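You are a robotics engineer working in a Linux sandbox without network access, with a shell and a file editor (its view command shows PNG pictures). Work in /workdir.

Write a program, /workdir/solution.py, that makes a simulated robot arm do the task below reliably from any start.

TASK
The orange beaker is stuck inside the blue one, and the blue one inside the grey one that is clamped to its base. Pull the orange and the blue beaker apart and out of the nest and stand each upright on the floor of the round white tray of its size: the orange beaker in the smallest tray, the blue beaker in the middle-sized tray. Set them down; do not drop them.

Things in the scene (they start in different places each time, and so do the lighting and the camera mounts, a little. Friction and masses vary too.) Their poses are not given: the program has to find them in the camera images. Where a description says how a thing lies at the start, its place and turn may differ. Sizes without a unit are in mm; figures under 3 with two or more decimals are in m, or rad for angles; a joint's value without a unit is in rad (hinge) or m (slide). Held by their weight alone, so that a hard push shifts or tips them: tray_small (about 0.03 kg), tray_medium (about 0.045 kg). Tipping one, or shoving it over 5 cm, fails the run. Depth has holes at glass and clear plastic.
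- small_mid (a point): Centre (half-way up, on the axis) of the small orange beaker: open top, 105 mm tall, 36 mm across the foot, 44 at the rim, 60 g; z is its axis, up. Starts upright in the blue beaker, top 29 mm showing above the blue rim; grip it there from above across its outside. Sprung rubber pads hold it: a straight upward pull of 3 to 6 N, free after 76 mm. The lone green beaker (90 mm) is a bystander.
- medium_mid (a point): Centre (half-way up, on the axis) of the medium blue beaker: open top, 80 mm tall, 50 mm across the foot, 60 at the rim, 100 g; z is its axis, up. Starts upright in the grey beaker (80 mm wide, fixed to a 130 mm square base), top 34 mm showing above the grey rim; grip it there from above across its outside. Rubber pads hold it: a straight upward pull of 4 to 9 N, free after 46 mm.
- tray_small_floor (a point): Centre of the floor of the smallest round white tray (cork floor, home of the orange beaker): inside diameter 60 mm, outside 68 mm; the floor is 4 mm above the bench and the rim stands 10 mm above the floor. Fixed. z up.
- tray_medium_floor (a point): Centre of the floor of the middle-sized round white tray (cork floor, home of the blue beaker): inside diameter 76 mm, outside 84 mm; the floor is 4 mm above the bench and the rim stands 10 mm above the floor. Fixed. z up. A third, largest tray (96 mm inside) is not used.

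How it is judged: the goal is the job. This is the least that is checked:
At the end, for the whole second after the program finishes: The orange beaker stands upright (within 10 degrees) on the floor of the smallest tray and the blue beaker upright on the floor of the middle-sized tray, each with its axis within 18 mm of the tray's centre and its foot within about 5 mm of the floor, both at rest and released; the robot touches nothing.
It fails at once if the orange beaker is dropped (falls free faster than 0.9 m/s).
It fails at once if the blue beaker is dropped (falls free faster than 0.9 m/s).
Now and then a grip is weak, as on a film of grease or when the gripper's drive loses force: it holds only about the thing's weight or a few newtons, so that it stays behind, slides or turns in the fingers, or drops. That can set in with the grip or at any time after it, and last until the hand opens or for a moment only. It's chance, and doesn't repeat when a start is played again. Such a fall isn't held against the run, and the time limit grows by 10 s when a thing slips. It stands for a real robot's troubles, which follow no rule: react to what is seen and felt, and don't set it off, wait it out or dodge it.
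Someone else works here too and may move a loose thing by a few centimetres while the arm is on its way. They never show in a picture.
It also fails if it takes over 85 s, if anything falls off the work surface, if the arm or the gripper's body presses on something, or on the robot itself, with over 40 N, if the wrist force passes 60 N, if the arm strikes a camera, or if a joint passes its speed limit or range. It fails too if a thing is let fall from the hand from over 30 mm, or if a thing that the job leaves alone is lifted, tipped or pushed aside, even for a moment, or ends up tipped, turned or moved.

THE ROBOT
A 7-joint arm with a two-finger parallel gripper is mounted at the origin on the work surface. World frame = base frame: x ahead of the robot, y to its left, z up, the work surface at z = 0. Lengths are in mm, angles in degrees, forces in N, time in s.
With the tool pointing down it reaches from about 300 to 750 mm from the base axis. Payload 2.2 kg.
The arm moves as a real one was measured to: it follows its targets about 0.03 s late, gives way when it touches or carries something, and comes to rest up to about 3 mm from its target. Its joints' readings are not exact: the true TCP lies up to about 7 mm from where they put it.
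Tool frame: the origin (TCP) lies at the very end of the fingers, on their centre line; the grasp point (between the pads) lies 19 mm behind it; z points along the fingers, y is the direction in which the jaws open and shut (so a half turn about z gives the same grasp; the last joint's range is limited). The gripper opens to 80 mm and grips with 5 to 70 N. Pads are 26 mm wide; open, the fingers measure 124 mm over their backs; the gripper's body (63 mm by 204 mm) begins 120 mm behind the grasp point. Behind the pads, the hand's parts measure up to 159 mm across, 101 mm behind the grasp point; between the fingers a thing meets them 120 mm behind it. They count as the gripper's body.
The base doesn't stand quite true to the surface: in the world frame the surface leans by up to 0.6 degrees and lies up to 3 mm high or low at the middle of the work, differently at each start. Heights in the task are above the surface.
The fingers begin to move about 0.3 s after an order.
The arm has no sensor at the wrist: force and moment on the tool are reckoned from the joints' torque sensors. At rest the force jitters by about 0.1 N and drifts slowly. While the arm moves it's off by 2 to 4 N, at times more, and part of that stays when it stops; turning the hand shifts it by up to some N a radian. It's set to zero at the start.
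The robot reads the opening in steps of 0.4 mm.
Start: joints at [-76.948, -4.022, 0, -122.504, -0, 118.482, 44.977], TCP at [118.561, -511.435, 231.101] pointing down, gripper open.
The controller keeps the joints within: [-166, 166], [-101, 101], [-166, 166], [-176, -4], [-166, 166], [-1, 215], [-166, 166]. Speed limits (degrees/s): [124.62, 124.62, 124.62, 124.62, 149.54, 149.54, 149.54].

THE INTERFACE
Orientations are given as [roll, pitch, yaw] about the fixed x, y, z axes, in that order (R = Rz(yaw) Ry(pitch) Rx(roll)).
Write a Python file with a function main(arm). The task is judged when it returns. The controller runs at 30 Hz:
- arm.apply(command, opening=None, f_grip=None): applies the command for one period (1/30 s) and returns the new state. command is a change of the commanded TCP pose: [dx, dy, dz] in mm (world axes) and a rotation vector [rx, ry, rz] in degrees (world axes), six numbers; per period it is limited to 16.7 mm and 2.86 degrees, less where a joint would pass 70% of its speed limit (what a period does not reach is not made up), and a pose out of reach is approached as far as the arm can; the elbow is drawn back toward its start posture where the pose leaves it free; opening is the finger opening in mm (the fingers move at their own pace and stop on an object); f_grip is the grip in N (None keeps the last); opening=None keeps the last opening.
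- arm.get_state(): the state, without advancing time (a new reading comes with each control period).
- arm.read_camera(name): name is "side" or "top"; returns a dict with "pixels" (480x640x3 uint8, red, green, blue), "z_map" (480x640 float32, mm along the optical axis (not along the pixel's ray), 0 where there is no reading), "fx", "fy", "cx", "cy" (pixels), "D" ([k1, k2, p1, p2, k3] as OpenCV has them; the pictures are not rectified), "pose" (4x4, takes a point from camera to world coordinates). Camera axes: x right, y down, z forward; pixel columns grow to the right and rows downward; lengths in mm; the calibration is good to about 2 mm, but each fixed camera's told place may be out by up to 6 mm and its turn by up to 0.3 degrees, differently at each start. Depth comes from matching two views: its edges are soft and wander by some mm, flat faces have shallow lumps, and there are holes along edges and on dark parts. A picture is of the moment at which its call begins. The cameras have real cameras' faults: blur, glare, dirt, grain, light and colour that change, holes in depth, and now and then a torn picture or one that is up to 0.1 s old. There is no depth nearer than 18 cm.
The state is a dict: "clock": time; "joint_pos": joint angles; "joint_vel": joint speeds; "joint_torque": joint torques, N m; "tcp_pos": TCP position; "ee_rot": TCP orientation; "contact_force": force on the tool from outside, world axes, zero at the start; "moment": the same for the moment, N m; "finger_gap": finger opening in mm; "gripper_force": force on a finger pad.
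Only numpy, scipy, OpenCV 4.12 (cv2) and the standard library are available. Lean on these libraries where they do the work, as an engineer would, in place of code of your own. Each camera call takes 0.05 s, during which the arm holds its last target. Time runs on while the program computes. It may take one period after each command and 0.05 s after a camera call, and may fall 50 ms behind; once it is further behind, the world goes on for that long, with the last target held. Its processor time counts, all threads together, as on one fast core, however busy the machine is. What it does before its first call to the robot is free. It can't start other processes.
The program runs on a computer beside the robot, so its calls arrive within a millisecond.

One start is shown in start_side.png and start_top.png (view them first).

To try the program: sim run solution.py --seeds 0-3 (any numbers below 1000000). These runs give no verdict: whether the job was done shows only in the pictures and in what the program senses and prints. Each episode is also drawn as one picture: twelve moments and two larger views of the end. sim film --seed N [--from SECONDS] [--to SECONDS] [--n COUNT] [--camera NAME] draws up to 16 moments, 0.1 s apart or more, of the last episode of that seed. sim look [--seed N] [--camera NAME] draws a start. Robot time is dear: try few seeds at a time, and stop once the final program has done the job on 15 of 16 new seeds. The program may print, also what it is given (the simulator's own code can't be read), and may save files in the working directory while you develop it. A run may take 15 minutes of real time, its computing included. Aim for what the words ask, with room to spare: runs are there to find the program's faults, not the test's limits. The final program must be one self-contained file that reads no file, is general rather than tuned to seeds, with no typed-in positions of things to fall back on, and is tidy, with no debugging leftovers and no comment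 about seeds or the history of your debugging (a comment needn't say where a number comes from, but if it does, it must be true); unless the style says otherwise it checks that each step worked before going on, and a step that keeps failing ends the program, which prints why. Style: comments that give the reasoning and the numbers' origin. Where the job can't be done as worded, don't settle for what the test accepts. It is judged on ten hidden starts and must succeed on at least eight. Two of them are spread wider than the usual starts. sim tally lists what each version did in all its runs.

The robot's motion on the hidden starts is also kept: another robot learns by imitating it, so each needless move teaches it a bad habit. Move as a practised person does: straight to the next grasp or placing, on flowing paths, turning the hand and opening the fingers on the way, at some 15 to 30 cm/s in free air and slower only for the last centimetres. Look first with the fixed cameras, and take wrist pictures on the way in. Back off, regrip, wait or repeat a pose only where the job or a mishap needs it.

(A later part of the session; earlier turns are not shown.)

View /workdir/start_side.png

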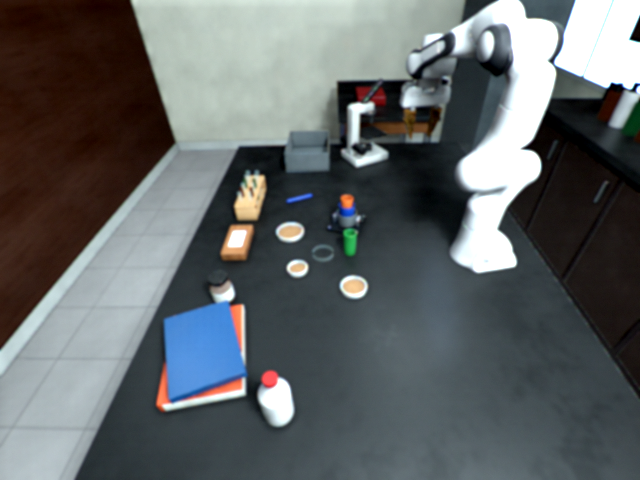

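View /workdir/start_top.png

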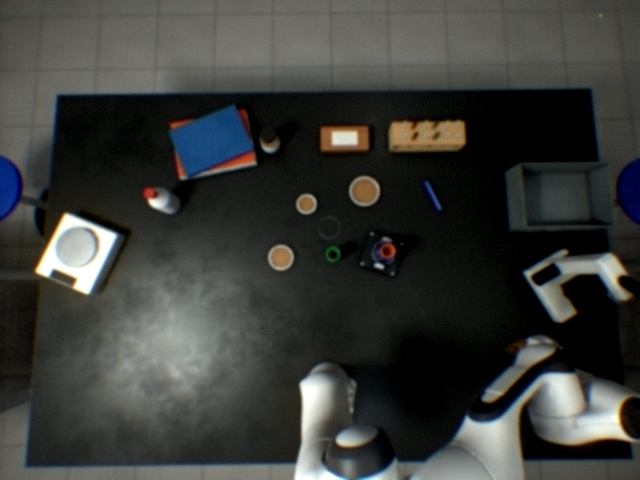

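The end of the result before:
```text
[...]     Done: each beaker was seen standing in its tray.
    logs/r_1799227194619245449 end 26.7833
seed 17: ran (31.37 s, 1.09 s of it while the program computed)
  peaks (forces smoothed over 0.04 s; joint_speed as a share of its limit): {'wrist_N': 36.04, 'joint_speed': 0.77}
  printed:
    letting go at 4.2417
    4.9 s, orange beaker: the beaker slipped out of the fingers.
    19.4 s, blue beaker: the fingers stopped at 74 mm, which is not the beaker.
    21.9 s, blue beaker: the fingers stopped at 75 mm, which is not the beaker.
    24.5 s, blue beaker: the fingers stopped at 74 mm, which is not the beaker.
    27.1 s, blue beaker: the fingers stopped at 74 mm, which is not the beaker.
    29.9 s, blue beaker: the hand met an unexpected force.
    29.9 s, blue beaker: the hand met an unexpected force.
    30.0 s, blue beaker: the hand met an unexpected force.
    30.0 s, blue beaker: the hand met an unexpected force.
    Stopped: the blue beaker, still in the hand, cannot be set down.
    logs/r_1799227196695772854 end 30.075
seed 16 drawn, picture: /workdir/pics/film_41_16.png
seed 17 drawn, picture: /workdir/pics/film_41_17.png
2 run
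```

```bash
cd /workdir && python dev/rep.py logs/r_1799227196695772854 | awk '$1<8 || $1>14' | grep -v 'x2' | head -90; python dev/rep.py logs/r_1799227136651109247 | awk '$1>6 && $1<11'
```

View /workdir/pics/film_41_17.png

```text
logs/r_1799227196695772854
0.22      #1 tray x1 [ 696.9 -139.6    4.7] moved [  6.9 -10.6  -0. ] tilt [-0. -0.] sup 0.91
0.22      #1 tray x1 [ 691.3 -130.3   -1.1] moved [ 1.3 -1.3 -0. ] tilt [0. 0.] sup 0.73
0.22      #1 tray x1 [621.2 179.2   6.2] moved [ 0.2 -3.8 -0. ] tilt [-0.  0.] sup 0.92
0.22      #1 tray x1 [615.6 189.2   1.9] moved [-5.4  6.2  0. ] tilt [0. 0.] sup 0.51
0.30      #1 tray x1 [468.9 230.    6.1] moved [ 0.9 -4.  -0. ] tilt [-0. -0.] sup 0.89
0.30      #1 tray x1 [463.9 240.7   2.3] moved [-4.1  6.7  0. ] tilt [ 0. -0.] sup 0.49
0.38 pick in 
1.89      #2 orange x1 [ 335.2 -303.6   21.4] moved [ 0.7 -0.2 -0.4] tilt [ 0. -0.] sup 0.79
1.89      #2 fingers x1 [ 327.1 -306.2  169.4] moved [-5.8 -2.   5. ] tilt [-0.1 -0.1] sup 0.74
2.01      #3 orange x1 [ 335.7 -304.2   21.3] moved [ 1.1 -0.8 -0.5] tilt [ 0. -0.] sup 0.79
2.01      #3 fingers x1 [ 329.6 -304.1  161.5] moved [-5.4 -1.6  4.3] tilt [-0.  0.] sup 0.73
2.01 sight out [[  -2.8   -6.8    6.8] [ 335.4 -303.9   21.3]]
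3.04      #5 tray x1 [ 696.7 -139.8    4.7] moved [-0.3 -0.2 -0. ] tilt [0. 0.] sup 0.86
3.41 grip out (39.800000000000004, 34.9999553686182, array([-0.6,  0.2,  3. ]), array([-2.8, -6.8,  6.8]))
3.41 carry in 
4.94 recover in 
5.57      #7 tray x1 [ 697.6 -139.3    4.6] moved [0.9 0.4 0. ] tilt [0. 0.] sup 0.82
5.67      #9 tray x1 [ 697.  -139.9    4.7] moved [-0.6 -0.5  0. ] tilt [0. 0.] sup 0.83
7.92 search out (array([ 391.1, -222.8,   20.2]), array([-0.6,  0.8,  0. ]))
14.58      #18 fingers x1 [ 693.5 -143.5   77. ] moved [-0.1 -5.2 -1.6] tilt [13.5 50. ] sup 0.66
14.58      #18 orange x1 [ 692.7 -145.4   37. ] moved [-0.2  1.6  1.8] tilt [-0.4  3.2] sup 0.91
14.58      #18 orange x1 [ 692.1 -143.7   37.4] moved [-0.6  1.7  0.4] tilt [0.5 1.4] sup 0.89
14.58      #18 tray x1 [ 697.2 -139.4    4.7] moved [ 0.1 -0.   0. ] tilt [-0. -0.] sup 0.66
14.70      #19 fingers x1 [ 696.5 -143.8   72.5] moved [-0.1 -5.2 -1.8] tilt [13.7 50.2] sup 0.66
14.70      #19 orange x1 [ 696.  -148.9   29.3] moved [ 0.1 -2.1 -1.4] tilt [-0.7  4.5] sup 0.85
14.70      #19 orange x1 [ 695.3 -145.4   30.2] moved [-0.7  3.6  0.9] tilt [0.  0.9] sup 0.82
14.70      #19 tray x1 [ 697.8 -140.3    4.7] moved [ 0.6 -0.8  0. ] tilt [-0.  0.] sup 0.71
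14.70 sight out [[  -1.5  -10.     5.3] [  37.6    1.3   16.2] [ -58.5    0.6  -26.1] [ 697.5 -139.8    4.7]]
15.07 set_down out (array([-2.3, -1.6,  2.4]), np.float64(2.4009185800504937))
15.07 release in 
15.62      #20 tray x1 [ 697.8 -139.7    4.6] moved [-0.   0.6 -0. ] tilt [-0. -0.] sup 0.68
15.62      #20 orange x1 [ 697.3 -144.     8.7] moved [-0.4 -4.3  0. ] tilt [-0.  0.] sup 0.88
15.62 pick in 
18.07      #21 blue x1 [ 335.  -302.5   17.7] moved [ 0.5  0.9 -0.1] tilt [0. 0.] sup 0.90
18.07      #21 fingers x1 [ 337.7 -299.2  119. ] moved [0.5 2.7 2.8] tilt [0.  0.4] sup 0.79
18.18      #22 blue x1 [ 334.4 -303.9   17. ] moved [-0.1 -0.6 -0.8] tilt [-0. -0.] sup 0.90
18.18      #22 fingers x1 [ 332.7 -300.7  112. ] moved [-0.2  2.4  2.2] tilt [-0.2 -0.3] sup 0.76
18.18 sight out [[  -1.3   -7.5    7.8] [ 334.7 -303.2   17.3]]
19.22      #24 tray x1 [621.1 179.5   6.2] moved [-0.1  0.2 -0. ] tilt [-0.  0.] sup 0.89
19.35 recover in 
20.32      #26 tray x1 [621.1 179.4   6.2] moved [ 0.  -0.1 -0. ] tilt [-0.  0.] sup 0.90
20.32 search_nest out (array([ 333.7, -306.2,   15.4]), array([0., 0., 1.]))
20.32 pick in 
20.70      #27 blue x1 [ 333.7 -306.9   15.2] moved [ 0.1 -0.7 -0.2] tilt [ 0. -0.] sup 0.90
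20.70      #27 fingers x1 [ 332.5 -306.8  112.4] moved [ 0.1 -0.2  0.1] tilt [-0.2 -0.6] sup 0.77
20.82      #28 blue x1 [ 334.3 -307.4   15. ] moved [ 0.6 -1.1 -0.4] tilt [ 0. -0.] sup 0.88
20.82      #28 fingers x1 [ 331.6 -307.5  107.4] moved [-0.2 -0.4 -0.6] tilt [-0.3 -0.4] sup 0.78
20.82 sight out [[  -1.4   -7.8    7.6] [ 334.  -307.1   15.1]]
21.78      #30 tray x1 [621.3 179.3   6.2] moved [ 0.2 -0.  -0. ] tilt [-0.  0.] sup 0.91
21.92 recover in 
22.88      #32 tray x1 [621.  179.1   6.2] moved [-0.3 -0.2 -0. ] tilt [-0. -0.] sup 0.88
22.88 search_nest out (array([ 334.4, -305.3,   16.2]), array([0., 0., 1.]))
22.88 pick in 
23.30      #33 blue x1 [ 333.7 -306.5   16.4] moved [-0.7 -1.2  0.2] tilt [-0. -0.] sup 0.91
23.30      #33 fingers x1 [ 333.6 -307.9  110.8] moved [-0.1  0.3 -0.2] tilt [-0.2 -0.7] sup 0.79
23.42      #34 blue x1 [ 333.9 -305.5   16. ] moved [-0.5 -0.2 -0.2] tilt [-0. -0.] sup 0.85
23.42      #34 fingers x1 [ 333.1 -306.1  108.6] moved [ 0.1  0.8 -0.7] tilt [-0.3 -0.5] sup 0.78
23.42 sight out [[  -1.4   -7.2    7.1] [ 333.8 -306.    16.2]]
24.38      #36 tray x1 [621.1 179.3   6.2] moved [ 0.   0.1 -0. ] tilt [-0. -0.] sup 0.89
24.52 recover in 
25.45      #38 tray x1 [621.1 179.1   6.2] moved [ 0.  -0.1 -0. ] tilt [-0.  0.] sup 0.89
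25.45 search_nest out (array([ 334.6, -305.4,   16.1]), array([0., 0., 1.]))
25.45 pick in 
25.87      #39 blue x1 [ 333.8 -306.3   16. ] moved [-0.9 -0.8 -0.1] tilt [-0. -0.] sup 0.94
25.87      #39 fingers x1 [ 333.4 -308.1  111.5] moved [-0.1  0.2  0.3] tilt [-0.2 -0.6] sup 0.76
25.98      #40 blue x1 [ 333.7 -306.6   16.2] moved [-0.9 -1.1  0. ] tilt [-0. -0.] sup 0.95
25.98      #40 fingers x1 [ 332.9 -307.7  108.5] moved [-0.1 -0.6 -0.8] tilt [-0.3 -0.5] sup 0.73
25.98 sight out [[  -1.5   -7.4    6.9] [ 333.7 -306.4   16.1]]
26.95      #42 tray x1 [621.1 179.2   6.2] moved [ 0.1  0.1 -0. ] tilt [-0. -0.] sup 0.89
27.08 recover in 
28.02      #44 tray x1 [621.1 179.2   6.2] moved [-0.1  0.  -0. ] tilt [-0.  0.] sup 0.89
28.02 search_nest out (array([ 332.8, -305.5,   15.7]), array([0., 0., 1.]))
28.02 pick in 
28.43      #45 blue x1 [ 332.3 -307.4   15.9] moved [-0.6 -1.9  0.2] tilt [-0. -0.] sup 0.96
28.43      #45 fingers x1 [ 332.6 -309.1  111.1] moved [ 0.1 -0.9  0. ] tilt [-0.2 -0.6] sup 0.76
28.55      #46 blue x1 [ 332.  -307.8   15.9] moved [-0.8 -2.3  0.3] tilt [-0. -0.] sup 0.90
28.55      #46 fingers x1 [ 331.5 -307.2  109.7] moved [ 0.2 -0.1  0.9] tilt [-0.4 -0.5] sup 0.77
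28.55 sight out [[  -1.4   -7.9    7.4] [ 332.1 -307.6   15.9]]
29.45      #48 tray x1 [621.2 179.3   6.2] moved [ 0.1  0.1 -0. ] tilt [-0.  0.] sup 0.91
29.75 grip out (56.516000000000005, 34.99948595155729, array([ 0.9,  2.2, 16.5]), array([-1.4, -7.9,  7.4]))
29.75 carry in 
29.85 carry in 
29.88 carry in 
29.97 carry in 
7.54      #6 fingers x1 [453.3 381.  132.8] moved [ 1.5  2.3 -0.9] tilt [-0.1  0.1] sup 0.59
7.54      #6 orange x1 [453.1 382.9  48.5] moved [0.9 0.4 1.2] tilt [-0.9 -0. ] sup 0.73
7.54      #6 orange x1 [453.  383.1  50.1] moved [-0.   0.1  1.6] tilt [-0.8 -0.1] sup 0.72
7.54      #6 tray x1 [452.5 381.9  -3. ] moved [ 0.  -0.6 -0. ] tilt [ 0. -0.] sup 0.72
7.66      #7 fingers x1 [453.3 383.5 127.6] moved [1.8 2.2 0.3] tilt [-0.1 -0. ] sup 0.60
7.66      #7 orange x1 [452.7 385.6  42.1] moved [0.6 0.7 0.1] tilt [-0.8 -0.4] sup 0.77
7.66      #7 orange x1 [452.5 385.4  43.3] moved [-0.2 -0.2  1.2] tilt [-0.5 -0.1] sup 0.74
7.66      #7 tray x1 [452.5 381.4  -3. ] moved [-0.1 -0.5 -0. ] tilt [ 0. -0.] sup 0.70
7.66 sight out [[  0.7  -2.7   1. ] [ -1.8  -0.8  83.5] [ -2.4   0.6 -21.5] [452.5 381.7  -3. ]]
8.49 set_down out (array([ 0.6, -1. ,  2.1]), np.float64(2.104359218145305))
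8.49 release in 
9.01      #8 tray x1 [453.2 380.7  -3. ] moved [ 0.7 -0.8 -0. ] tilt [-0. -0.] sup 0.73
9.01      #8 orange x1 [450.8 380.3   1. ] moved [-2.4 -0.4  0. ] tilt [-0. -0.] sup 0.42
9.01 recover in 
9.94      #10 tray x1 [453.  380.9  -3. ] moved [-0.2  0.3 -0. ] tilt [-0. -0.] sup 0.75
9.94      #10 orange x2 [452.7 380.4   1. ] moved [-0.3 -0.5  0. ] tilt [-0. -0.] sup 0.52
9.94 pick in
```

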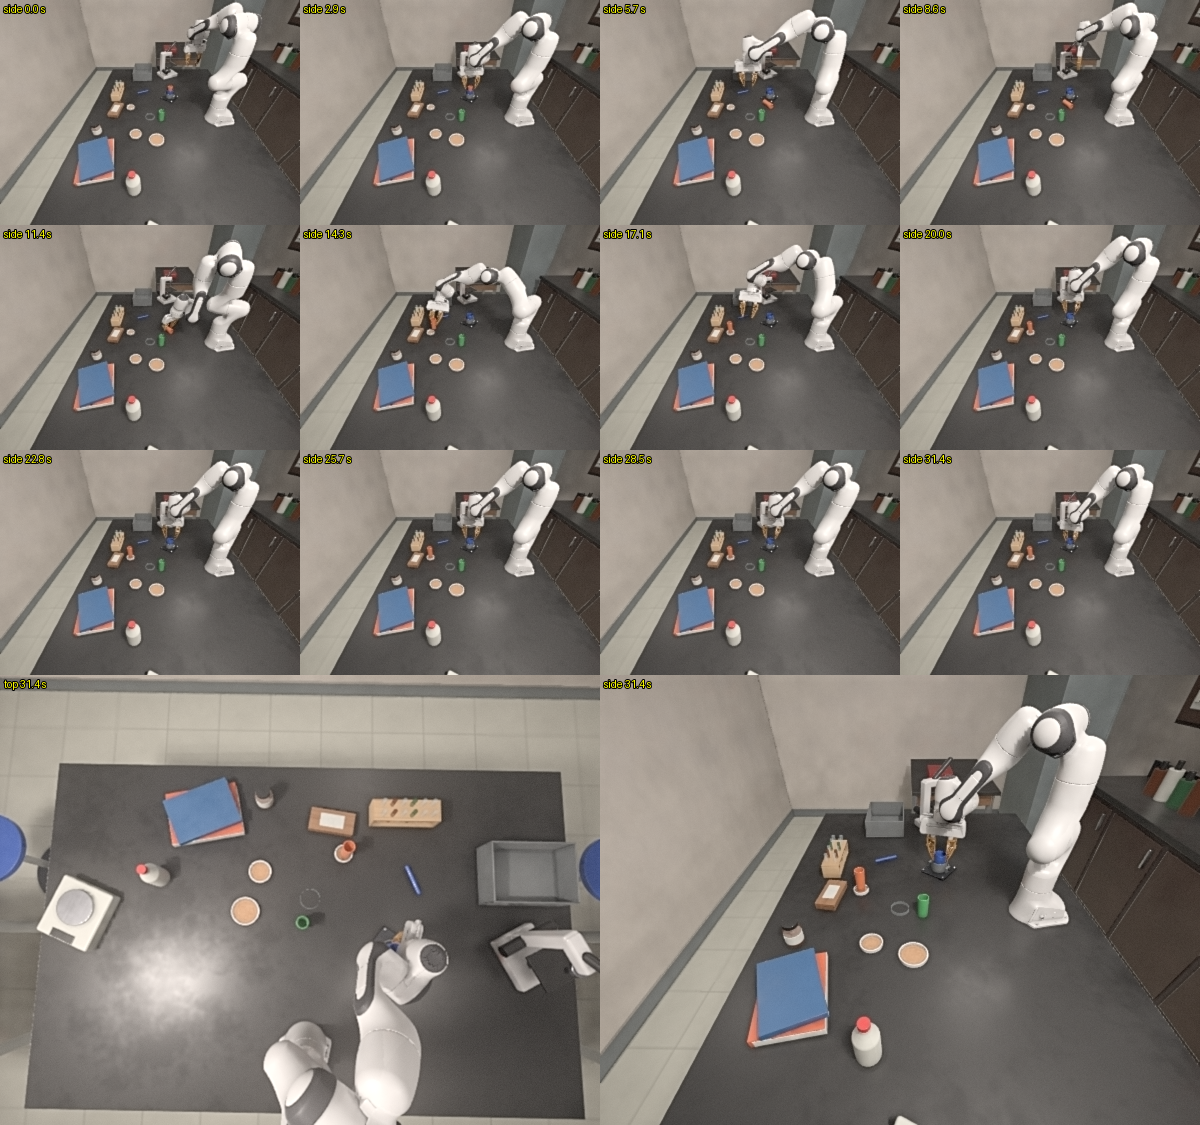

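```bash
cd /workdir && cat dev/tr.py; python dev/tr.py logs/r_1799227196695772854 18.0 19.6 2; python dev/tr.py logs/r_1799227196695772854 28.8 30.1 1; python dev/show.py logs/r_1799227196695772854 2 3 4 21 22 23 27 29 46 47
```

View /workdir/pics/a.png

```text
import pickle,sys,numpy as np
np.set_printoptions(precision=1,suppress=True,linewidth=200)
L=pickle.load(open(sys.argv[1]+'.pkl','rb'));a,b=map(float,sys.argv[2:4]);k=int(sys.argv[4]) if len(sys.argv)>4 else 1
for c,o,s in [x for x in L['steps'] if a<=x[2]['clock']<=b][::k]: print('%.2f'%s['clock'],c[:3]*30,s['tcp_pos'],s['ee_rot'],s['contact_force'],o,'%.1f %.1f'%(s['finger_gap'],s['gripper_force']))
18.02 [-105.9  -47.4  -84.7] [ 338.7 -291.8  110.8] [ 179.9    0.4 -104.9] [1.1 1.9 1.6] 80 80.0 0.0
18.13 [  -4.    -1.8 -106.6] [ 334.4 -293.1  104.5] [ 179.9   -0.4 -104.9] [1.4 2.1 3.4] 80 80.0 0.0
18.25 [  0.   -0.6 -46.9] [ 335.1 -293.8   97.7] [ 179.9   -0.3 -104.9] [1.5 0.6 1.6] 80 80.0 0.0
18.32 [  0.1  -3.  -41.3] [ 335.1 -294.5   95.2] [ 179.9   -0.3 -104.9] [1.3 0.3 1.9] 80 80.0 0.0
18.38 [  0.1  -6.2 -40.5] [ 335.1 -295.    93.2] [ 179.9   -0.3 -104.9] [1.9 0.3 1.8] 80 80.0 0.0
18.45 [  0.1  -8.4 -45.9] [ 335.1 -295.2   90.8] [ 179.9   -0.3 -104.9] [ 1.5 -0.1  3. ] 80 80.0 0.0
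18.52 [  0.1  -8.3 -55.5] [ 335.  -295.5   87.8] [ 179.9   -0.3 -104.9] [1.6 0.6 3.8] 80 80.0 0.0
18.58 [  0.1  -5.9 -64.6] [ 335.  -296.    83.8] [ 179.9   -0.3 -104.9] [0.4 0.1 2.2] 80 80.0 0.0
18.65 [  0.   -2.7 -69.2] [ 335.  -296.5   79.1] [ 179.9   -0.3 -104.9] [1.4 1.7 3.2] 80 80.0 0.0
18.72 [  0.   -0.5 -69.9] [ 334.9 -296.7   74.1] [ 179.8   -0.3 -104.9] [0.2 1.2 2.8] 80 80.0 0.0
18.78 [  0.    0.  -69.8] [ 335.  -296.7   69.2] [ 179.8   -0.3 -104.9] [ 1.7 -0.3  2. ] 80 80.0 0.0
18.85 [  0.    0.  -66.6] [ 335.1 -296.6   64.6] [ 179.8   -0.3 -104.9] [1.3 0.1 1.6] 35 80.0 0.0
18.92 [  0.    0.  -57.2] [ 335.1 -296.5   60.3] [ 179.9   -0.3 -104.9] [2.4 2.2 1.8] 35 80.0 0.0
18.98 [  0.    0.  -42.1] [ 335.1 -296.6   56.6] [ 179.9   -0.3 -104.9] [ 2.  1. -0.] 35 80.0 0.0
19.05 [  0.    0.  -24.9] [ 335.7 -297.1   54.3] [ 180.    -0.3 -104.9] [ 3.  -0.4  2.4] 35 80.0 0.5
19.12 [  0.    0.  -10.6] [ 336.2 -297.2   53.1] [-180.    -0.4 -104.9] [1.6 0.2 2.4] 35 78.8 0.9
19.28 [ 0.   0.  -2.5] [ 336.4 -297.3   53.2] [-179.9   -0.4 -104.9] [0.5 2.5 4.1] 35 74.0 37.1
19.35 [ 0.   0.  -0.1] [ 336.5 -297.4   53.2] [-179.9   -0.4 -104.9] [0.4 2.5 4. ] 35 74.0 37.1
19.42 [0.  0.  3.5] [ 336.5 -297.3   53.2] [-179.9   -0.4 -104.9] [0.3 2.2 4. ] 80 74.0 37.1
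19.48 [ 0.   0.  18.6] [ 336.5 -297.4   53.2] [-179.9   -0.4 -104.9] [0.4 2.1 2.7] 80 74.0 37.1
19.55 [ 0.   0.  47.6] [ 336.5 -297.4   53.4] [-179.9   -0.4 -104.9] [ 1.4  1.1 -3.3] 80 74.0 36.9
28.82 [ -3.1  -6.  -46.1] [ 333.  -299.8   86.8] [ 179.8   -0.5 -104.9] [1.2 0.3 1.8] 80 80.0 0.0
28.85 [ -3.1  -5.9 -50.7] [ 332.9 -299.9   85.5] [ 179.8   -0.5 -104.9] [2.  0.7 2.1] 80 80.0 0.0
28.88 [ -2.8  -5.5 -55.8] [ 332.7 -300.1   84.1] [ 179.8   -0.5 -104.9] [1.6 0.7 0.9] 80 80.0 0.0
28.92 [ -2.4  -4.7 -60.7] [ 332.6 -300.2   82.3] [ 179.8   -0.5 -105. ] [1.8 0.6 2. ] 80 80.0 0.0
28.95 [ -1.9  -3.6 -64.9] [ 332.5 -300.3   80.2] [ 179.8   -0.5 -105. ] [ 1.8 -0.6  2.5] 80 80.0 0.0
28.98 [ -1.3  -2.4 -67.8] [ 332.4 -300.3   78. ] [ 179.8   -0.5 -105. ] [ 2.8 -0.1  3. ] 80 80.0 0.0
29.02 [ -0.7  -1.4 -69.3] [ 332.4 -300.4   75.5] [ 179.8   -0.5 -105. ] [2.  0.9 3. ] 80 80.0 0.0
29.05 [ -0.3  -0.6 -69.9] [ 332.4 -300.4   72.9] [ 179.8   -0.5 -105. ] [ 1.6 -0.1  3.1] 80 80.0 0.0
29.08 [ -0.1  -0.1 -70. ] [ 332.5 -300.4   70.3] [ 179.8   -0.4 -105. ] [2.4 0.8 1.9] 80 80.0 0.0
29.12 [  0.    0.  -69.7] [ 332.6 -300.4   67.8] [ 179.8   -0.4 -105. ] [3.5 0.5 1. ] 35 80.0 0.0
29.15 [  0.    0.  -68.5] [ 332.6 -300.4   65.4] [ 179.8   -0.4 -105. ] [ 1.8 -0.1  2.1] 35 80.0 0.0
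29.18 [  0.   0. -66.] [ 332.7 -300.4   63. ] [ 179.8   -0.4 -105. ] [1.9 0.1 2. ] 35 80.0 0.0
29.22 [  0.    0.  -61.8] [ 332.7 -300.4   60.8] [ 179.8   -0.4 -105. ] [1.5 1.2 1.4] 35 80.0 0.0
29.25 [  0.    0.  -55.9] [ 332.7 -300.4   58.8] [ 179.8   -0.4 -105. ] [2.  0.4 2.2] 35 80.0 0.0
29.28 [  0.    0.  -48.6] [ 332.8 -300.4   56.9] [ 179.8   -0.4 -105. ] [0.9 0.3 1. ] 35 80.0 0.0
29.32 [  0.    0.  -40.3] [ 332.8 -300.4   55.3] [ 179.8   -0.4 -105. ] [-0.1  1.4  6.2] 35 80.0 3.3
29.35 [  0.    0.  -31.5] [ 333.3 -300.9   54.7] [ 179.9   -0.5 -105. ] [-0.8  2.5 10.1] 35 80.0 4.2
29.48 [ 0.   0.  -0.3] [ 334.7 -301.8   55.1] [-179.8   -0.6 -105. ] [ 0.5  3.4 12. ] 35 74.0 6.6
29.52 [ 0.   0.  -1.6] [ 334.7 -301.9   55.5] [-179.8   -0.6 -105. ] [ 0.5  1.4 11.5] 35 70.8 4.5
29.55 [ 0.   0.  -4.3] [ 334.1 -301.6   55.6] [-179.9   -0.6 -105. ] [0.6 0.7 5.7] 35 67.7 1.8
29.58 [ 0.   0.  -8.7] [ 333.2 -301.3   55.2] [ 180.    -0.5 -105. ] [0.6 0.4 6.5] 35 64.5 2.3
29.62 [  0.    0.  -14.7] [ 332.6 -301.1   54.7] [ 179.9   -0.5 -105.1] [ 3.2 -0.4  4.4] 35 60.9 1.2
29.65 [  0.    0.  -21.9] [ 332.9 -301.3   54.3] [ 179.9   -0.5 -105.1] [4.9 0.2 7.9] 35 57.7 10.4
29.68 [  0.   0. -29.] [ 333.4 -301.4   54.2] [-180.    -0.5 -105. ] [ 0.5  2.6 15.5] 35 56.5 35.0
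29.72 [  0.    0.  -35.1] [ 333.3 -301.4   54.2] [ 180.    -0.5 -105. ] [ 1.   1.8 15.2] 35 56.5 35.0
29.75 [  0.    0.  -39.2] [ 333.3 -301.4   54.2] [ 180.    -0.5 -105. ] [ 0.9  2.2 16.5] 35 56.5 35.0
29.78 [  0.    0.  -39.9] [ 333.3 -301.3   54.1] [ 180.    -0.5 -105. ] [ 0.9  2.4 20. ] 35 56.5 35.0
29.82 [  0.    0.  -35.8] [ 333.3 -301.3   54. ] [ 180.    -0.5 -105. ] [ 0.3  3.3 22.5] 35 56.5 35.0
29.85 [  0.    0.  -25.9] [ 333.3 -301.3   53.9] [ 180.    -0.5 -105. ] [-0.3  3.6 25.2] 35 56.5 35.0
29.88 [  -6.7  -49.4 -116.2] [ 333.3 -301.5   53.7] [ 180.    -0.6 -105. ] [-0.2  6.  29.6] 35 56.5 35.0
29.97 [ 1.3 -5.2 -7.2] [ 334.5 -301.8   53. ] [-180.    -0.9 -104.7] [-3.7  6.6 34. ] 35 56.5 35.0
30.00 [ 34.7  -7.5 -21.2] [ 334.6 -301.8   53. ] [ 180.    -1.  -104.6] [-5.1  8.2 35.3] 35 56.5 35.0
```

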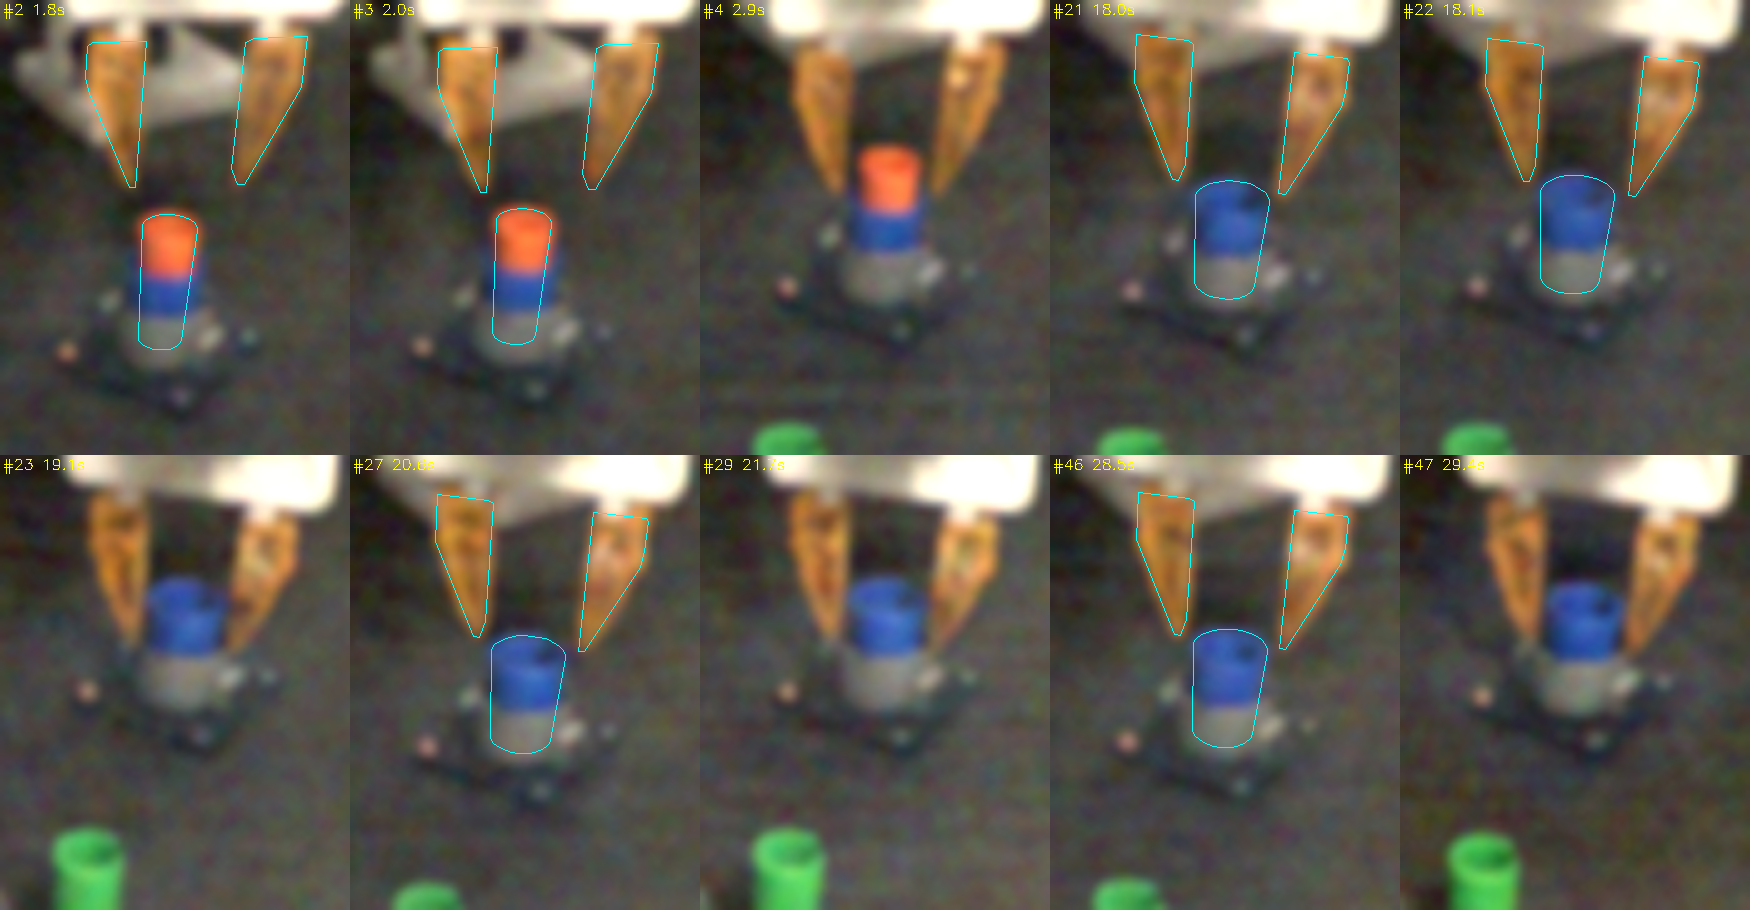

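```bash
cd /workdir && cat > dev/t16.py <<'E'
import sys,glob,pickle;sys.path.insert(0,'.');sys.path.insert(0,'dev')
from solution import *
np.set_printoptions(precision=1,suppress=True,linewidth=220)
for n in sorted(glob.glob('old/*.pkl')+glob.glob('logs/*.pkl'))[:4]+sorted(glob.glob('old/*.pkl'))[-7:]:
    L=pickle.load(open(n,'rb'));S=L['steps'];st0=pickle.load(open(n[:-4]+'.p0','rb'))[0][1]
    C=st0['tcp_pos']+np.cumsum([s[0][:3] for s in S],0);P=np.array([s[2]['tcp_pos'] for s in S]);F=np.array([s[2]['contact_force'] for s in S]);T=np.array([s[2]['clock'] for s in S])
    R=Rotation.from_euler('xyz',st0['ee_rot'],degrees=True);RC=[]
    for s in S:R=Rotation.from_rotvec(s[0][3:],degrees=True)*R;RC.append(R)
    RP=Rotation.from_euler('xyz',[s[2]['ee_rot'] for s in S],degrees=True);RC=Rotation.concatenate(RC)
    v=length(np.array([s[0][:3] for s in S]))*30;o=[]
    for k in (1,2,3):
        e=length(P[k:]-C[:-k]);fast=v[k:]>150;slow=(v[k:]<80);er=np.degrees((RP[k:]*RC[:-k].inv()).magnitude())
        o.append('k%d fast %.1f/%.1f slow %.1f/%.1f/%.1f rot %.1f/%.1f'%(k,np.median(e[fast]),e[fast].max(),np.median(e[slow]),np.percentile(e[slow],95),e[slow].max(),np.median(er),er.max()))
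    print(n[-12:],' | '.join(o))
    if '196695772854' in n:
        for i in range(300,560,8):print('   %.2f'%T[i],P[i]-C[i-1],(RP[i]*RC[i-1].inv()).as_rotvec(degrees=True),S[i][2]['joint_pos'],S[i][2]['joint_vel'])
E
python dev/t16.py
```

```text
27935238.pkl k1 fast 2.6/4.9 slow 1.3/3.0/4.0 rot 0.3/0.8 | k2 fast 10.5/12.5 slow 1.6/3.7/7.5 rot 0.3/2.6 | k3 fast 19.2/21.4 slow 2.3/6.2/12.0 rot 0.4/4.5
51109247.pkl k1 fast 2.8/5.9 slow 1.5/3.2/5.7 rot 0.3/0.9 | k2 fast 10.8/14.8 slow 1.6/4.6/8.9 rot 0.3/2.6 | k3 fast 19.7/23.8 slow 2.4/7.4/13.2 rot 0.3/4.6
19245449.pkl k1 fast 2.4/5.0 slow 1.3/3.2/5.2 rot 0.3/0.9 | k2 fast 10.6/13.8 slow 1.6/4.8/8.5 rot 0.4/2.8 | k3 fast 19.6/22.8 slow 2.4/6.6/13.3 rot 0.4/4.9
95772854.pkl k1 fast 3.2/17.4 slow 12.6/14.9/19.2 rot 0.5/1.1 | k2 fast 10.8/19.2 slow 13.4/15.8/20.7 rot 0.5/2.4 | k3 fast 19.5/23.9 slow 13.3/18.1/22.7 rot 0.6/4.1
   11.76 [-0.2 -0.2  0.5] [-0.1 -0.   0.1] [-111.9  -16.    92.9 -169.6  -16.6  188.4  100.6] [-0.4  0.  -0.   0.  -1.2  0.1  0.9]
   12.17 [ 0.4 -1.7  0.2] [-0.2 -0.2  0. ] [-111.   -16.    91.7 -169.6  -17.   188.3  100.7] [ 26.2   0.1 -30.2  -0.3  -2.5  -4.4  -0.3]
   12.43 [ 2.  -1.3 -6.1] [-0.4 -0.3  0. ] [ -90.1  -15.2   70.7 -170.1  -17.   183.2   99.6] [ 87.5  -0.1 -87.   -2.2   6.  -21.6  -8.9]
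   12.70 [ -1.7  -2.5 -13. ] [-0.9 -0.5 -0.1] [ -67.1  -15.1   47.8 -169.2  -11.9  176.    94.6] [ 84.1   2.7 -81.1  15.   35.9 -39.  -28.3]
   12.97 [ -2.   -2.5 -14.1] [-0.9 -0.4 -0.4] [ -49.5  -13.9   30.2 -161.4    1.5  162.4   84.8] [ 41.5   3.5 -45.2  45.7  57.6 -69.  -37.1]
   13.23 [ -2.1  -1.2 -10.4] [-0.8 -0.3 -0.5] [ -44.4   -9.8   22.4 -145.9   12.1  143.    80.3] [  6.   36.  -19.2  62.1  27.3 -60.1  -1.4]
   13.50 [ -2.4  -1.4 -15.5] [-0.4 -0.1 -0.3] [ -43.6    4.8   18.6 -129.4   19.5  131.4   80.8] [  0.4  61.9  -9.5  62.6  28.2 -37.3   5.1]
   13.77 [ -1.9  -0.1 -15.3] [-0.5 -0.  -0.3] [ -43.7   20.1   16.9 -112.9   27.1  120.9   83.3] [ -3.4  56.7  -1.6  61.6  27.2 -38.3  13.8]
   14.03 [ -2.3  -0.8 -16.7] [-0.4  0.1 -0.3] [-44.9  35.6  17.2 -96.3  34.  111.3  87.8] [ -5.3  58.4   5.4  62.6  24.3 -33.2  22. ]
   14.30 [ -2.1  -0.1 -16.7] [-0.4  0.1 -0.2] [-46.   51.2  19.3 -79.7  39.9 103.6  94.6] [ -2.8  58.2  10.1  61.9  19.5 -24.7  26.8]
   14.62 [ -0.8  -1.7 -19.4] [-0.4 -0.2  0.1] [-46.2  62.9  21.6 -67.2  42.5  99.5  99.3] [ 0.6  6.6  0.1  6.8 -0.  -0.7  0. ]
   14.93 [ -2.1  -1.6 -13.9] [-0.5  0.   0.2] [-46.1  64.5  21.8 -66.2  41.9  99.8  99.2] [ 0.2  9.5  2.   5.4 -2.7  2.8 -2.1]
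   15.20 [ -0.8  -0.7 -11.8] [-0.2 -0.3  0.2] [-46.   66.1  22.3 -65.   41.4 100.   99. ] [ 0.   0.   0.8  0.7 -2.2  0.   0. ]
   15.47 [-1.2 -2.1 -9.7] [-0.4 -0.1  0.2] [-46.2  66.8  22.6 -64.5  40.8 100.3  99. ] [  0.1   8.4  -0.    2.8 -10.    6.9   0. ]
   15.78 [ -0.2  -1.7 -14. ] [-0.6 -0.3  0.2] [-46.2  67.8  23.  -63.8  40.2 100.7  98.8] [-0.2 -2.1  0.9 -0.1 -0.9  0.1  2.5]
   16.05 [  1.3  -2.1 -15.2] [-0.7 -0.3  0.2] [-46.9  65.3  23.8 -65.5  40.2 100.5  99.9] [ -4.8 -19.8   4.  -12.2  -0.1  -3.3   7.4]
   16.32 [  0.6  -2.4 -13.7] [-0.9 -0.2  0.3] [-48.1  60.5  24.8 -68.3  40.3  99.6 101.9] [ -3.7 -15.8   2.6 -10.3   0.9  -1.8   5.5]
   16.58 [  2.3  -3.9 -13.1] [-0.6 -0.   0.3] [-49.9  52.2  24.  -76.4  39.  101.2 101.9] [-10.1 -50.9 -10.  -57.2 -13.   18.5  -8.8]
   16.85 [ -0.1  -5.  -11.7] [-0.7  0.1  0.3] [-51.9  37.7  20.9 -93.   35.  107.2  99.5] [ -2.6 -51.2 -12.  -57.  -16.6  24.   -6.4]
   17.12 [ -0.1  -4.2 -11.9] [-0.6  0.1  0.3] [ -52.    24.9   17.8 -106.9   30.   113.6   98.5] [  0.  -45.4 -10.7 -49.7 -21.4  24.6  -1.2]
   17.38 [ -0.4  -3.9 -12. ] [-0.5  0.   0.4] [ -51.3   13.5   14.7 -119.7   23.6  120.6   98.7] [  4.5 -40.3 -11.6 -46.3 -27.2  28.    5.7]
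   17.65 [ -0.5  -3.4 -12.1] [-0.4  0.1  0.4] [ -50.3    3.3   11.9 -131.7   15.1  128.4  101.2] [  2.4 -36.4  -9.3 -44.5 -36.5  30.1  14. ]
   17.92 [ -1.3  -1.9 -12.2] [-0.4  0.2  0.3] [ -50.2   -5.4    9.8 -142.8    4.7  136.2  105.9] [ -0.1 -23.5  -5.6 -33.1 -33.2  24.4  17.4]
   18.28 [ -0.9  -0.8 -14. ] [-0.3  0.2  0.3] [ -50.2   -5.5    9.2 -146.5    0.9  141.1  108.1] [ 0.6  5.9 -1.6 -0.  -1.8  5.8  0.5]
   18.55 [ -1.   -0.7 -12.4] [-0.3  0.2  0.3] [ -49.6   -4.     8.4 -146.7    0.4  142.8  108.4] [ 2.2  8.7 -3.3 -1.  -2.3  9.4  1. ]
   18.82 [ -1.   -0.9 -13.4] [-0.2  0.2  0.3] [ -49.    -1.2    7.6 -147.1   -0.3  145.8  108.8] [ 2.6  9.7 -2.6 -1.8 -2.5 11.5  2.1]
   19.08 [  0.1  -1.6 -13.1] [-0.4  0.1  0.3] [ -48.3    0.7    6.9 -147.3   -0.8  148.3  109.1] [ 2.6  2.9 -2.3 -0.  -0.8  3.1  0.7]
   19.45 [  0.4  -1.6 -12.5] [-0.4  0.   0.3] [ -47.7    0.8    6.3 -147.3   -0.8  148.4  109.2] [ 2.3 -0.  -2.3 -0.  -0.  -0.1  0. ]
   19.72 [ -1.1  -4.5 -16.1] [-0.8  0.   0.2] [ -47.2   -1.     5.6 -147.2   -0.9  146.7  109.2] [  2.5 -21.8   0.1   5.8   1.3 -16.4   0.1]
   19.98 [ -0.7  -2.4 -11.6] [-0.8  0.1  0.2] [ -46.5   -6.     5.2 -146.2   -0.2  140.6  108.9] [  1.   -7.8  -2.4   2.7   0.9 -10.6  -1.9]
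   20.35 [ -1.   -2.2 -13.4] [-0.7  0.2  0.2] [ -46.    -6.3    4.7 -145.9   -0.2  139.9  108.8] [ 0.1  0.  -0.4  0.1  0.  -0.  -0. ]
   20.62 [ -1.3  -1.4 -13.1] [-0.6  0.2  0.2] [ -45.7   -6.3    4.3 -145.9   -0.2  139.9  108.7] [ 0.4  1.  -2.3  0.1 -0.   0.1 -1.5]
   20.98 [ -0.7  -1.  -13.5] [-0.3  0.2  0.2] [ -45.5   -4.     3.8 -146.2   -0.2  142.2  108.5] [ 1.2  3.6 -1.3 -1.6 -0.1  5.8  0.1]
22154903.pkl k1 fast 3.1/6.5 slow 1.3/2.4/5.1 rot 0.3/1.0 | k2 fast 11.4/18.7 slow 1.7/3.8/8.3 rot 0.3/2.5 | k3 fast 20.4/31.9 slow 2.4/6.3/13.0 rot 0.3/4.0
58353662.pkl k1 fast 3.1/6.3 slow 1.4/3.3/4.9 rot 0.3/1.0 | k2 fast 11.4/18.7 slow 1.6/4.0/7.8 rot 0.3/2.4 | k3 fast 20.2/31.9 slow 2.3/6.8/12.2 rot 0.3/4.0
48418603.pkl k1 fast 3.0/6.1 slow 1.3/2.5/4.6 rot 0.3/1.1 | k2 fast 10.8/18.5 slow 1.6/3.7/7.6 rot 0.3/2.7 | k3 fast 19.6/31.7 slow 2.4/6.4/12.0 rot 0.3/4.3
55212211.pkl k1 fast 2.6/5.6 slow 1.2/2.6/3.6 rot 0.3/0.7 | k2 fast 10.2/17.7 slow 1.6/3.3/6.5 rot 0.3/2.0 | k3 fast 19.1/30.9 slow 2.2/6.4/11.0 rot 0.3/3.3
93102312.pkl k1 fast 2.8/5.5 slow 1.2/2.3/4.9 rot 0.3/0.7 | k2 fast 10.7/13.1 slow 1.6/3.6/8.4 rot 0.3/1.7 | k3 fast 19.6/21.9 slow 2.2/6.2/13.1 rot 0.3/2.7
44329726.pkl k1 fast 2.2/5.6 slow 1.3/3.1/4.9 rot 0.3/1.2 | k2 fast 9.9/14.4 slow 1.7/4.1/7.7 rot 0.3/3.2 | k3 fast 18.8/23.4 slow 2.6/6.5/11.6 rot 0.3/5.4
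32835077.pkl k1 fast 2.6/5.7 slow 1.6/3.5/7.5 rot 0.4/1.0 | k2 fast 10.0/13.5 slow 1.7/5.1/8.5 rot 0.5/2.9 | k3 fast 18.9/22.4 slow 2.3/7.5/13.3 rot 0.6/5.1
```

```bash
cd /workdir && cat > /tmp/e.py <<'E'
import sys;sys.path.insert(0,'dev')
from ed import edit
s=open('solution.py').read()
a=s.index("        change = np.r_[goal.pos - self.command.pos");b=s.index("        # The pads read exactly 0 in free air")
edit((s[a:b],'''        self.send(goal)
        self.forces.append(self.force[2])
        if length(self.force) > CRASH_FORCE:
            # Give way: a target that follows the hand lets the force die down.
            for _ in range(6):
                self.send(self.pose)
            self.freeze()
            raise Mishap("the hand met an unexpected force")
'''),
('''    def step(self, periods=1):
''','''    def send(self, goal):
        """Command a pose, and keep track of the target that the controller really holds.

        It drops part of a command when a joint would go too fast. The arm was measured to stay within
        3 mm (6 at full speed) and 1.2 degrees of the command before, and to give 1 mm for 2 N. What it
        lags beyond that has been dropped, and is made up bit by bit.
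        """
        before = self.command
        change = np.r_[goal.pos - before.pos, np.degrees(turn_between(before.rot, goal.rot))]
        self.state = self.arm.apply(change, opening=self.opening, f_grip=GRIP_FORCE)
        pos, rot = self.pose
        usual = 2 + 0.4 * length(change[:3]) + length(self.force) / 2
        self.command = Pose(goal.pos + 0.3 * beyond(pos - before.pos, usual),
                            turn(0.3 * beyond(turn_between(before.rot, rot), np.radians(1.5))) @ goal.rot)

    def step(self, periods=1):
'''),
('''def turn(vector):''','''def beyond(v, limit):
    """The part of a vector that exceeds a length."""
    return v * (1 - limit / max(length(v), limit))


def turn(vector):'''),
("""            beyond = read - (points @ rot.T + foot - view.origin) @ view.rot[:, 2]
            if len(beyond) > 20 and np.median(beyond) > 40:""","""            farther = read - (points @ rot.T + foot - view.origin) @ view.rot[:, 2]
            if len(farther) > 20 and np.median(farther) > 40:"""),
('''    def aim(self, goal, gate, *beyond):
        """Get over the goal by the gate's height, then go straight down through `beyond`."""''',
'''    def aim(self, goal, gate, *stages):
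        """Get over the goal by the gate's height, then go straight down in (height, speed) stages."""'''),
("for height, _ in beyond]","for height, _ in stages]"),("for _, speed in beyond)","for _, speed in stages)"),
('''    @property
    def joints(self):''','''    @property
    def force(self):
        return np.array(self.state["contact_force"])

    @property
    def joints(self):'''),
("""        self.hand.descend(goal.pos[2] + 0.5)
""","""        if self.hand.descend(goal.pos[2] + 0.5):
            self.hand.rise_to(self.hand.pose.pos[2] + GRIP_MARGIN / 2)
"""),
("""        if not beaker.foot - 7 < hand.gap < beaker.rim + 2:
""","""        if not beaker.foot - 7 < hand.gap < beaker.rim + 2:
            # Too wide a gap is the next beaker's rim, so the next try is a shallower one.
            self.shallower = 6 * (hand.gap > beaker.rim)
"""),
("(beaker.height - beaker.shows + GRIP_MARGIN) - self.offset","(beaker.height - beaker.shows + GRIP_MARGIN + self.shallower) - self.offset"),
("        self.exit_z = -np.inf ","        self.shallower = 0          # added to the grip margin after gripping too deep\n        self.exit_z = -np.inf "),
)
E
python /tmp/e.py
cat > dev/t17.py <<'E'
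import sys,glob,pickle;sys.path.insert(0,'.');sys.path.insert(0,'dev')
from solution import *
from rep import load
def pose(st):return Pose(st['tcp_pos'],Rotation.from_euler('xyz',st['ee_rot'],degrees=True).as_matrix())
for n in sorted(glob.glob('old/*.pkl')+glob.glob('logs/*.pkl'))[:4]+sorted(glob.glob('old/*.pkl'))[-14:]:
    L=load(n[:-4]);P=L['pics'];sc=Scene(P[0][2],P[1][2],pose(P[0][1]));rel=[e[0] for e in L['ev'] if e[1]=='release' and e[2]=='in'];print(n[-12:])
    for b,t in zip((ORANGE,BLUE),rel+[99,99]):
        o=[]
        for i,(nm,st,sh) in enumerate(P[2:],2):
            if nm!='side':continue
            v=View(nm,sh);sc.track_tray([v],b.tray);T=st['clock']
            if t-2.5<T<t or len(o)>25:continue
            f=sc.fit_standing([v],b,sc.floor(b));sc.beakers[b]=Pose(f.pos,UPRIGHT)
            o.append('%s%d%s%s'%('+' if T>t else '-',f.support*100,'G' if sc.shows_gone([v],b) else '','' if sc.is_home(b,f) else 'x'))
        print('   ',b.name,' '.join(o))
E
python dev/t17.py
```

```text
27935238.pkl
    orange -25G -17G -21G +65 +73 +71 +72 +76 +71 +70 +72 +73 +72 +72 +73 +74 +73 +73 +70 +72
    blue -0Gx -0Gx -8Gx -6Gx -6Gx -15Gx -6Gx -7Gx -0Gx -12Gx -2Gx -7Gx -5Gx -11Gx -13Gx -0G -12Gx +64 +72
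51109247.pkl
    orange -0Gx -1Gx -0Gx +43 +51 +62 +59 +60 +59 +54 +58 +56 +54 +56 +55 +57 +58 +55 +58 +54 +56 +59 +56 +55 +53 +55
    blue -32Gx -34Gx -0 -16Gx -24Gx -19Gx -23Gx -31Gx -31Gx -7 -19G -14G -19G -20G -15G -16G -16G -34 +77 +68
19245449.pkl
    orange -1Gx -5Gx -7Gx -5Gx -6Gx -7Gx -8Gx -2Gx -4Gx -13Gx -0Gx -0Gx +55 +54 +56 +57 +64 +63 +65 +64
    blue -6Gx -10Gx -20Gx -28G -33G -21Gx -7Gx -34 -36 -38 -40 -30 -8G -22G -21G -25G -23G -23Gx -22Gx -19G +57 +80
95772854.pkl
    orange -30G -29G -26G -20G -16G -28G -33G -30G -28G -35G +88 +86 +82 +87 +85 +85 +83 +90 +83 +83 +87 +86 +86 +90 +83 +87
    blue -13Gx -35Gx -22Gx -19Gx -15Gx -20Gx -5Gx -3Gx -24Gx -3Gx -18Gx -14Gx -4Gx -13Gx -2Gx -14Gx -16Gx -22Gx -30Gx -7Gx -26Gx -10Gx -31Gx -15Gx -22Gx -25Gx
57192438.pkl
    orange -28G -27G -28G -29G -29G -29G -28G -30G -28G
    blue -14Gx -11Gx -24Gx -25Gx -22Gx -6Gx -22Gx -9Gx -11Gx
54266890.pkl
    orange -23G -25G -22G -27G -27G -27G -23G -26G -25G -23G -26Gx +85 +79 +82 +76 +36 +27 +12 +40
    blue -0G -1G -8Gx -1Gx -10Gx -3Gx -12Gx -11Gx -12Gx -2Gx -6Gx -11Gx -0G -1Gx -0G -0Gx -3Gx +73 +87
17098076.pkl
    orange -3Gx -2G -4Gx -11Gx -1G -2Gx -6Gx -1Gx -9G -11Gx -17G +78 +78 +84 +76 +76 +76 +77 +76
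    blue -0G -1Gx -0Gx -4Gx -9Gx -0Gx -19Gx -1Gx -16Gx -11Gx -1Gx -9Gx -0Gx -6Gx -0Gx -1Gx -0G +77 +83
64439472.pkl
    orange -13G -3G -15G +62 +64 +66 +68 +80 +81 +78 +72 +71 +79 +79 +70 +68 +72 +71 +75 +78 +80 +72 +69 +74 +73 +77
    blue -0 -0 -0 -10Gx -5G -3G -6G -0 -4 -2 -17 -2G -0G -3G -7G -4G -3G -4G -0 -0Gx -4Gx -4G -5G -3G -9Gx -4G
09531126.pkl
    orange -11G -4G -10G -3G -30G -30G -28G -28G -29G -19G -28G -10G -22G +81 +80 +80 +82 +75 +77 +72 +18 +47
    blue -17Gx -9Gx -19Gx -10Gx -21Gx -12Gx -26Gx -21Gx -13Gx -7Gx -21Gx -25Gx -24Gx -14Gx -2Gx -23Gx -19Gx -14Gx -22Gx +80 +74
53057790.pkl
    orange -2Gx -5Gx -7Gx +76 +79 +81 +77 +80 +80 +77 +78 +80 +78 +78 +79 +80 +82 +79 +81 +79
    blue -8G -11Gx -3G -0Gx -4Gx -8G -0G -8Gx -4G -4G -0G -15Gx -14G -0 -0 -1 +74 +86
93883983.pkl
    orange -20G -19G -22G +70 +72 +74 +75 +72 +71 +71 +73 +74 +73 +74 +71 +71 +73 +72
    blue -6Gx -10Gx -1Gx -2Gx -3Gx -0Gx -0Gx -2Gx -0Gx -0G -0Gx -0Gx -2Gx -8Gx -0G -0Gx +48 +50 +60 +60
22154903.pkl
    orange -23G -22G -20G +78 +85 +82 +83 +4 +4 +3 +4 +84
    blue -0G -0G -9Gx -2Gx -13Gx -2Gx -1Gx -2Gx -8Gx +75 +79 +80
58353662.pkl
    orange -6 -0 -0 +58 +0 +0 +0 +0 +3 +28 +19 +21 +19 +81 +80 +73
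    blue -2Gx -3Gx -7Gx -2Gx -4Gx -5Gx -4Gx -7Gx -2Gx +65 +74 +76 +75 +64 +61 +58
48418603.pkl
    orange -21G -21G -23G -21G -17G -21G -22G +73 +79 +74 +81 +76 +80 +75 +74 +76
    blue -0G -2Gx -2Gx -0Gx -4Gx -0Gx -1Gx -5Gx -0Gx -0Gx -0Gx -11Gx -6Gx +75 +89 +92
55212211.pkl
    orange -2Gx -0G -4Gx +66 +67 +50 +65 +65 +63 +62 +67 +74 +73 +75 +73 +78 +80
    blue -0 -0 -7 -0G -1G -3G -2 -8 -0 -0 -0 -0 -12 +54 +71 +80
93102312.pkl
    orange -22G -4G -21G +78 +81 +76 +73 +78 +76 +78 +75
    blue -0Gx -0Gx -0Gx -0Gx -0Gx -0Gx -0G -8Gx -0Gx -0Gx -5Gx -3Gx -0Gx
44329726.pkl
    orange -9G -11G -0G +64 +63 +65 +72 +71 +76 +84 +71 +80 +82 +81 +83 +81 +88 +82
    blue -9 -18 -1 -3G -3G -3G -0 -0 -0 -4 -3G -3G -0G -16 -23 -11G +63 +71
32835077.pkl
    orange -0G -3G -4Gx +80 +80 +79 +80 +80 +80 +76 +78 +78 +83 +77 +78 +80 +80 +79 +78 +80 +81 +79 +78 +78 +80 +77
    blue -7G -8G -13Gx -3Gx -0G -2G -5G -24Gx -3G -4G -6G -2G -8Gx -11Gx -6G -0 -0 -4Gx -3G -0 -3 -2G -5G -13 -16 -8
```

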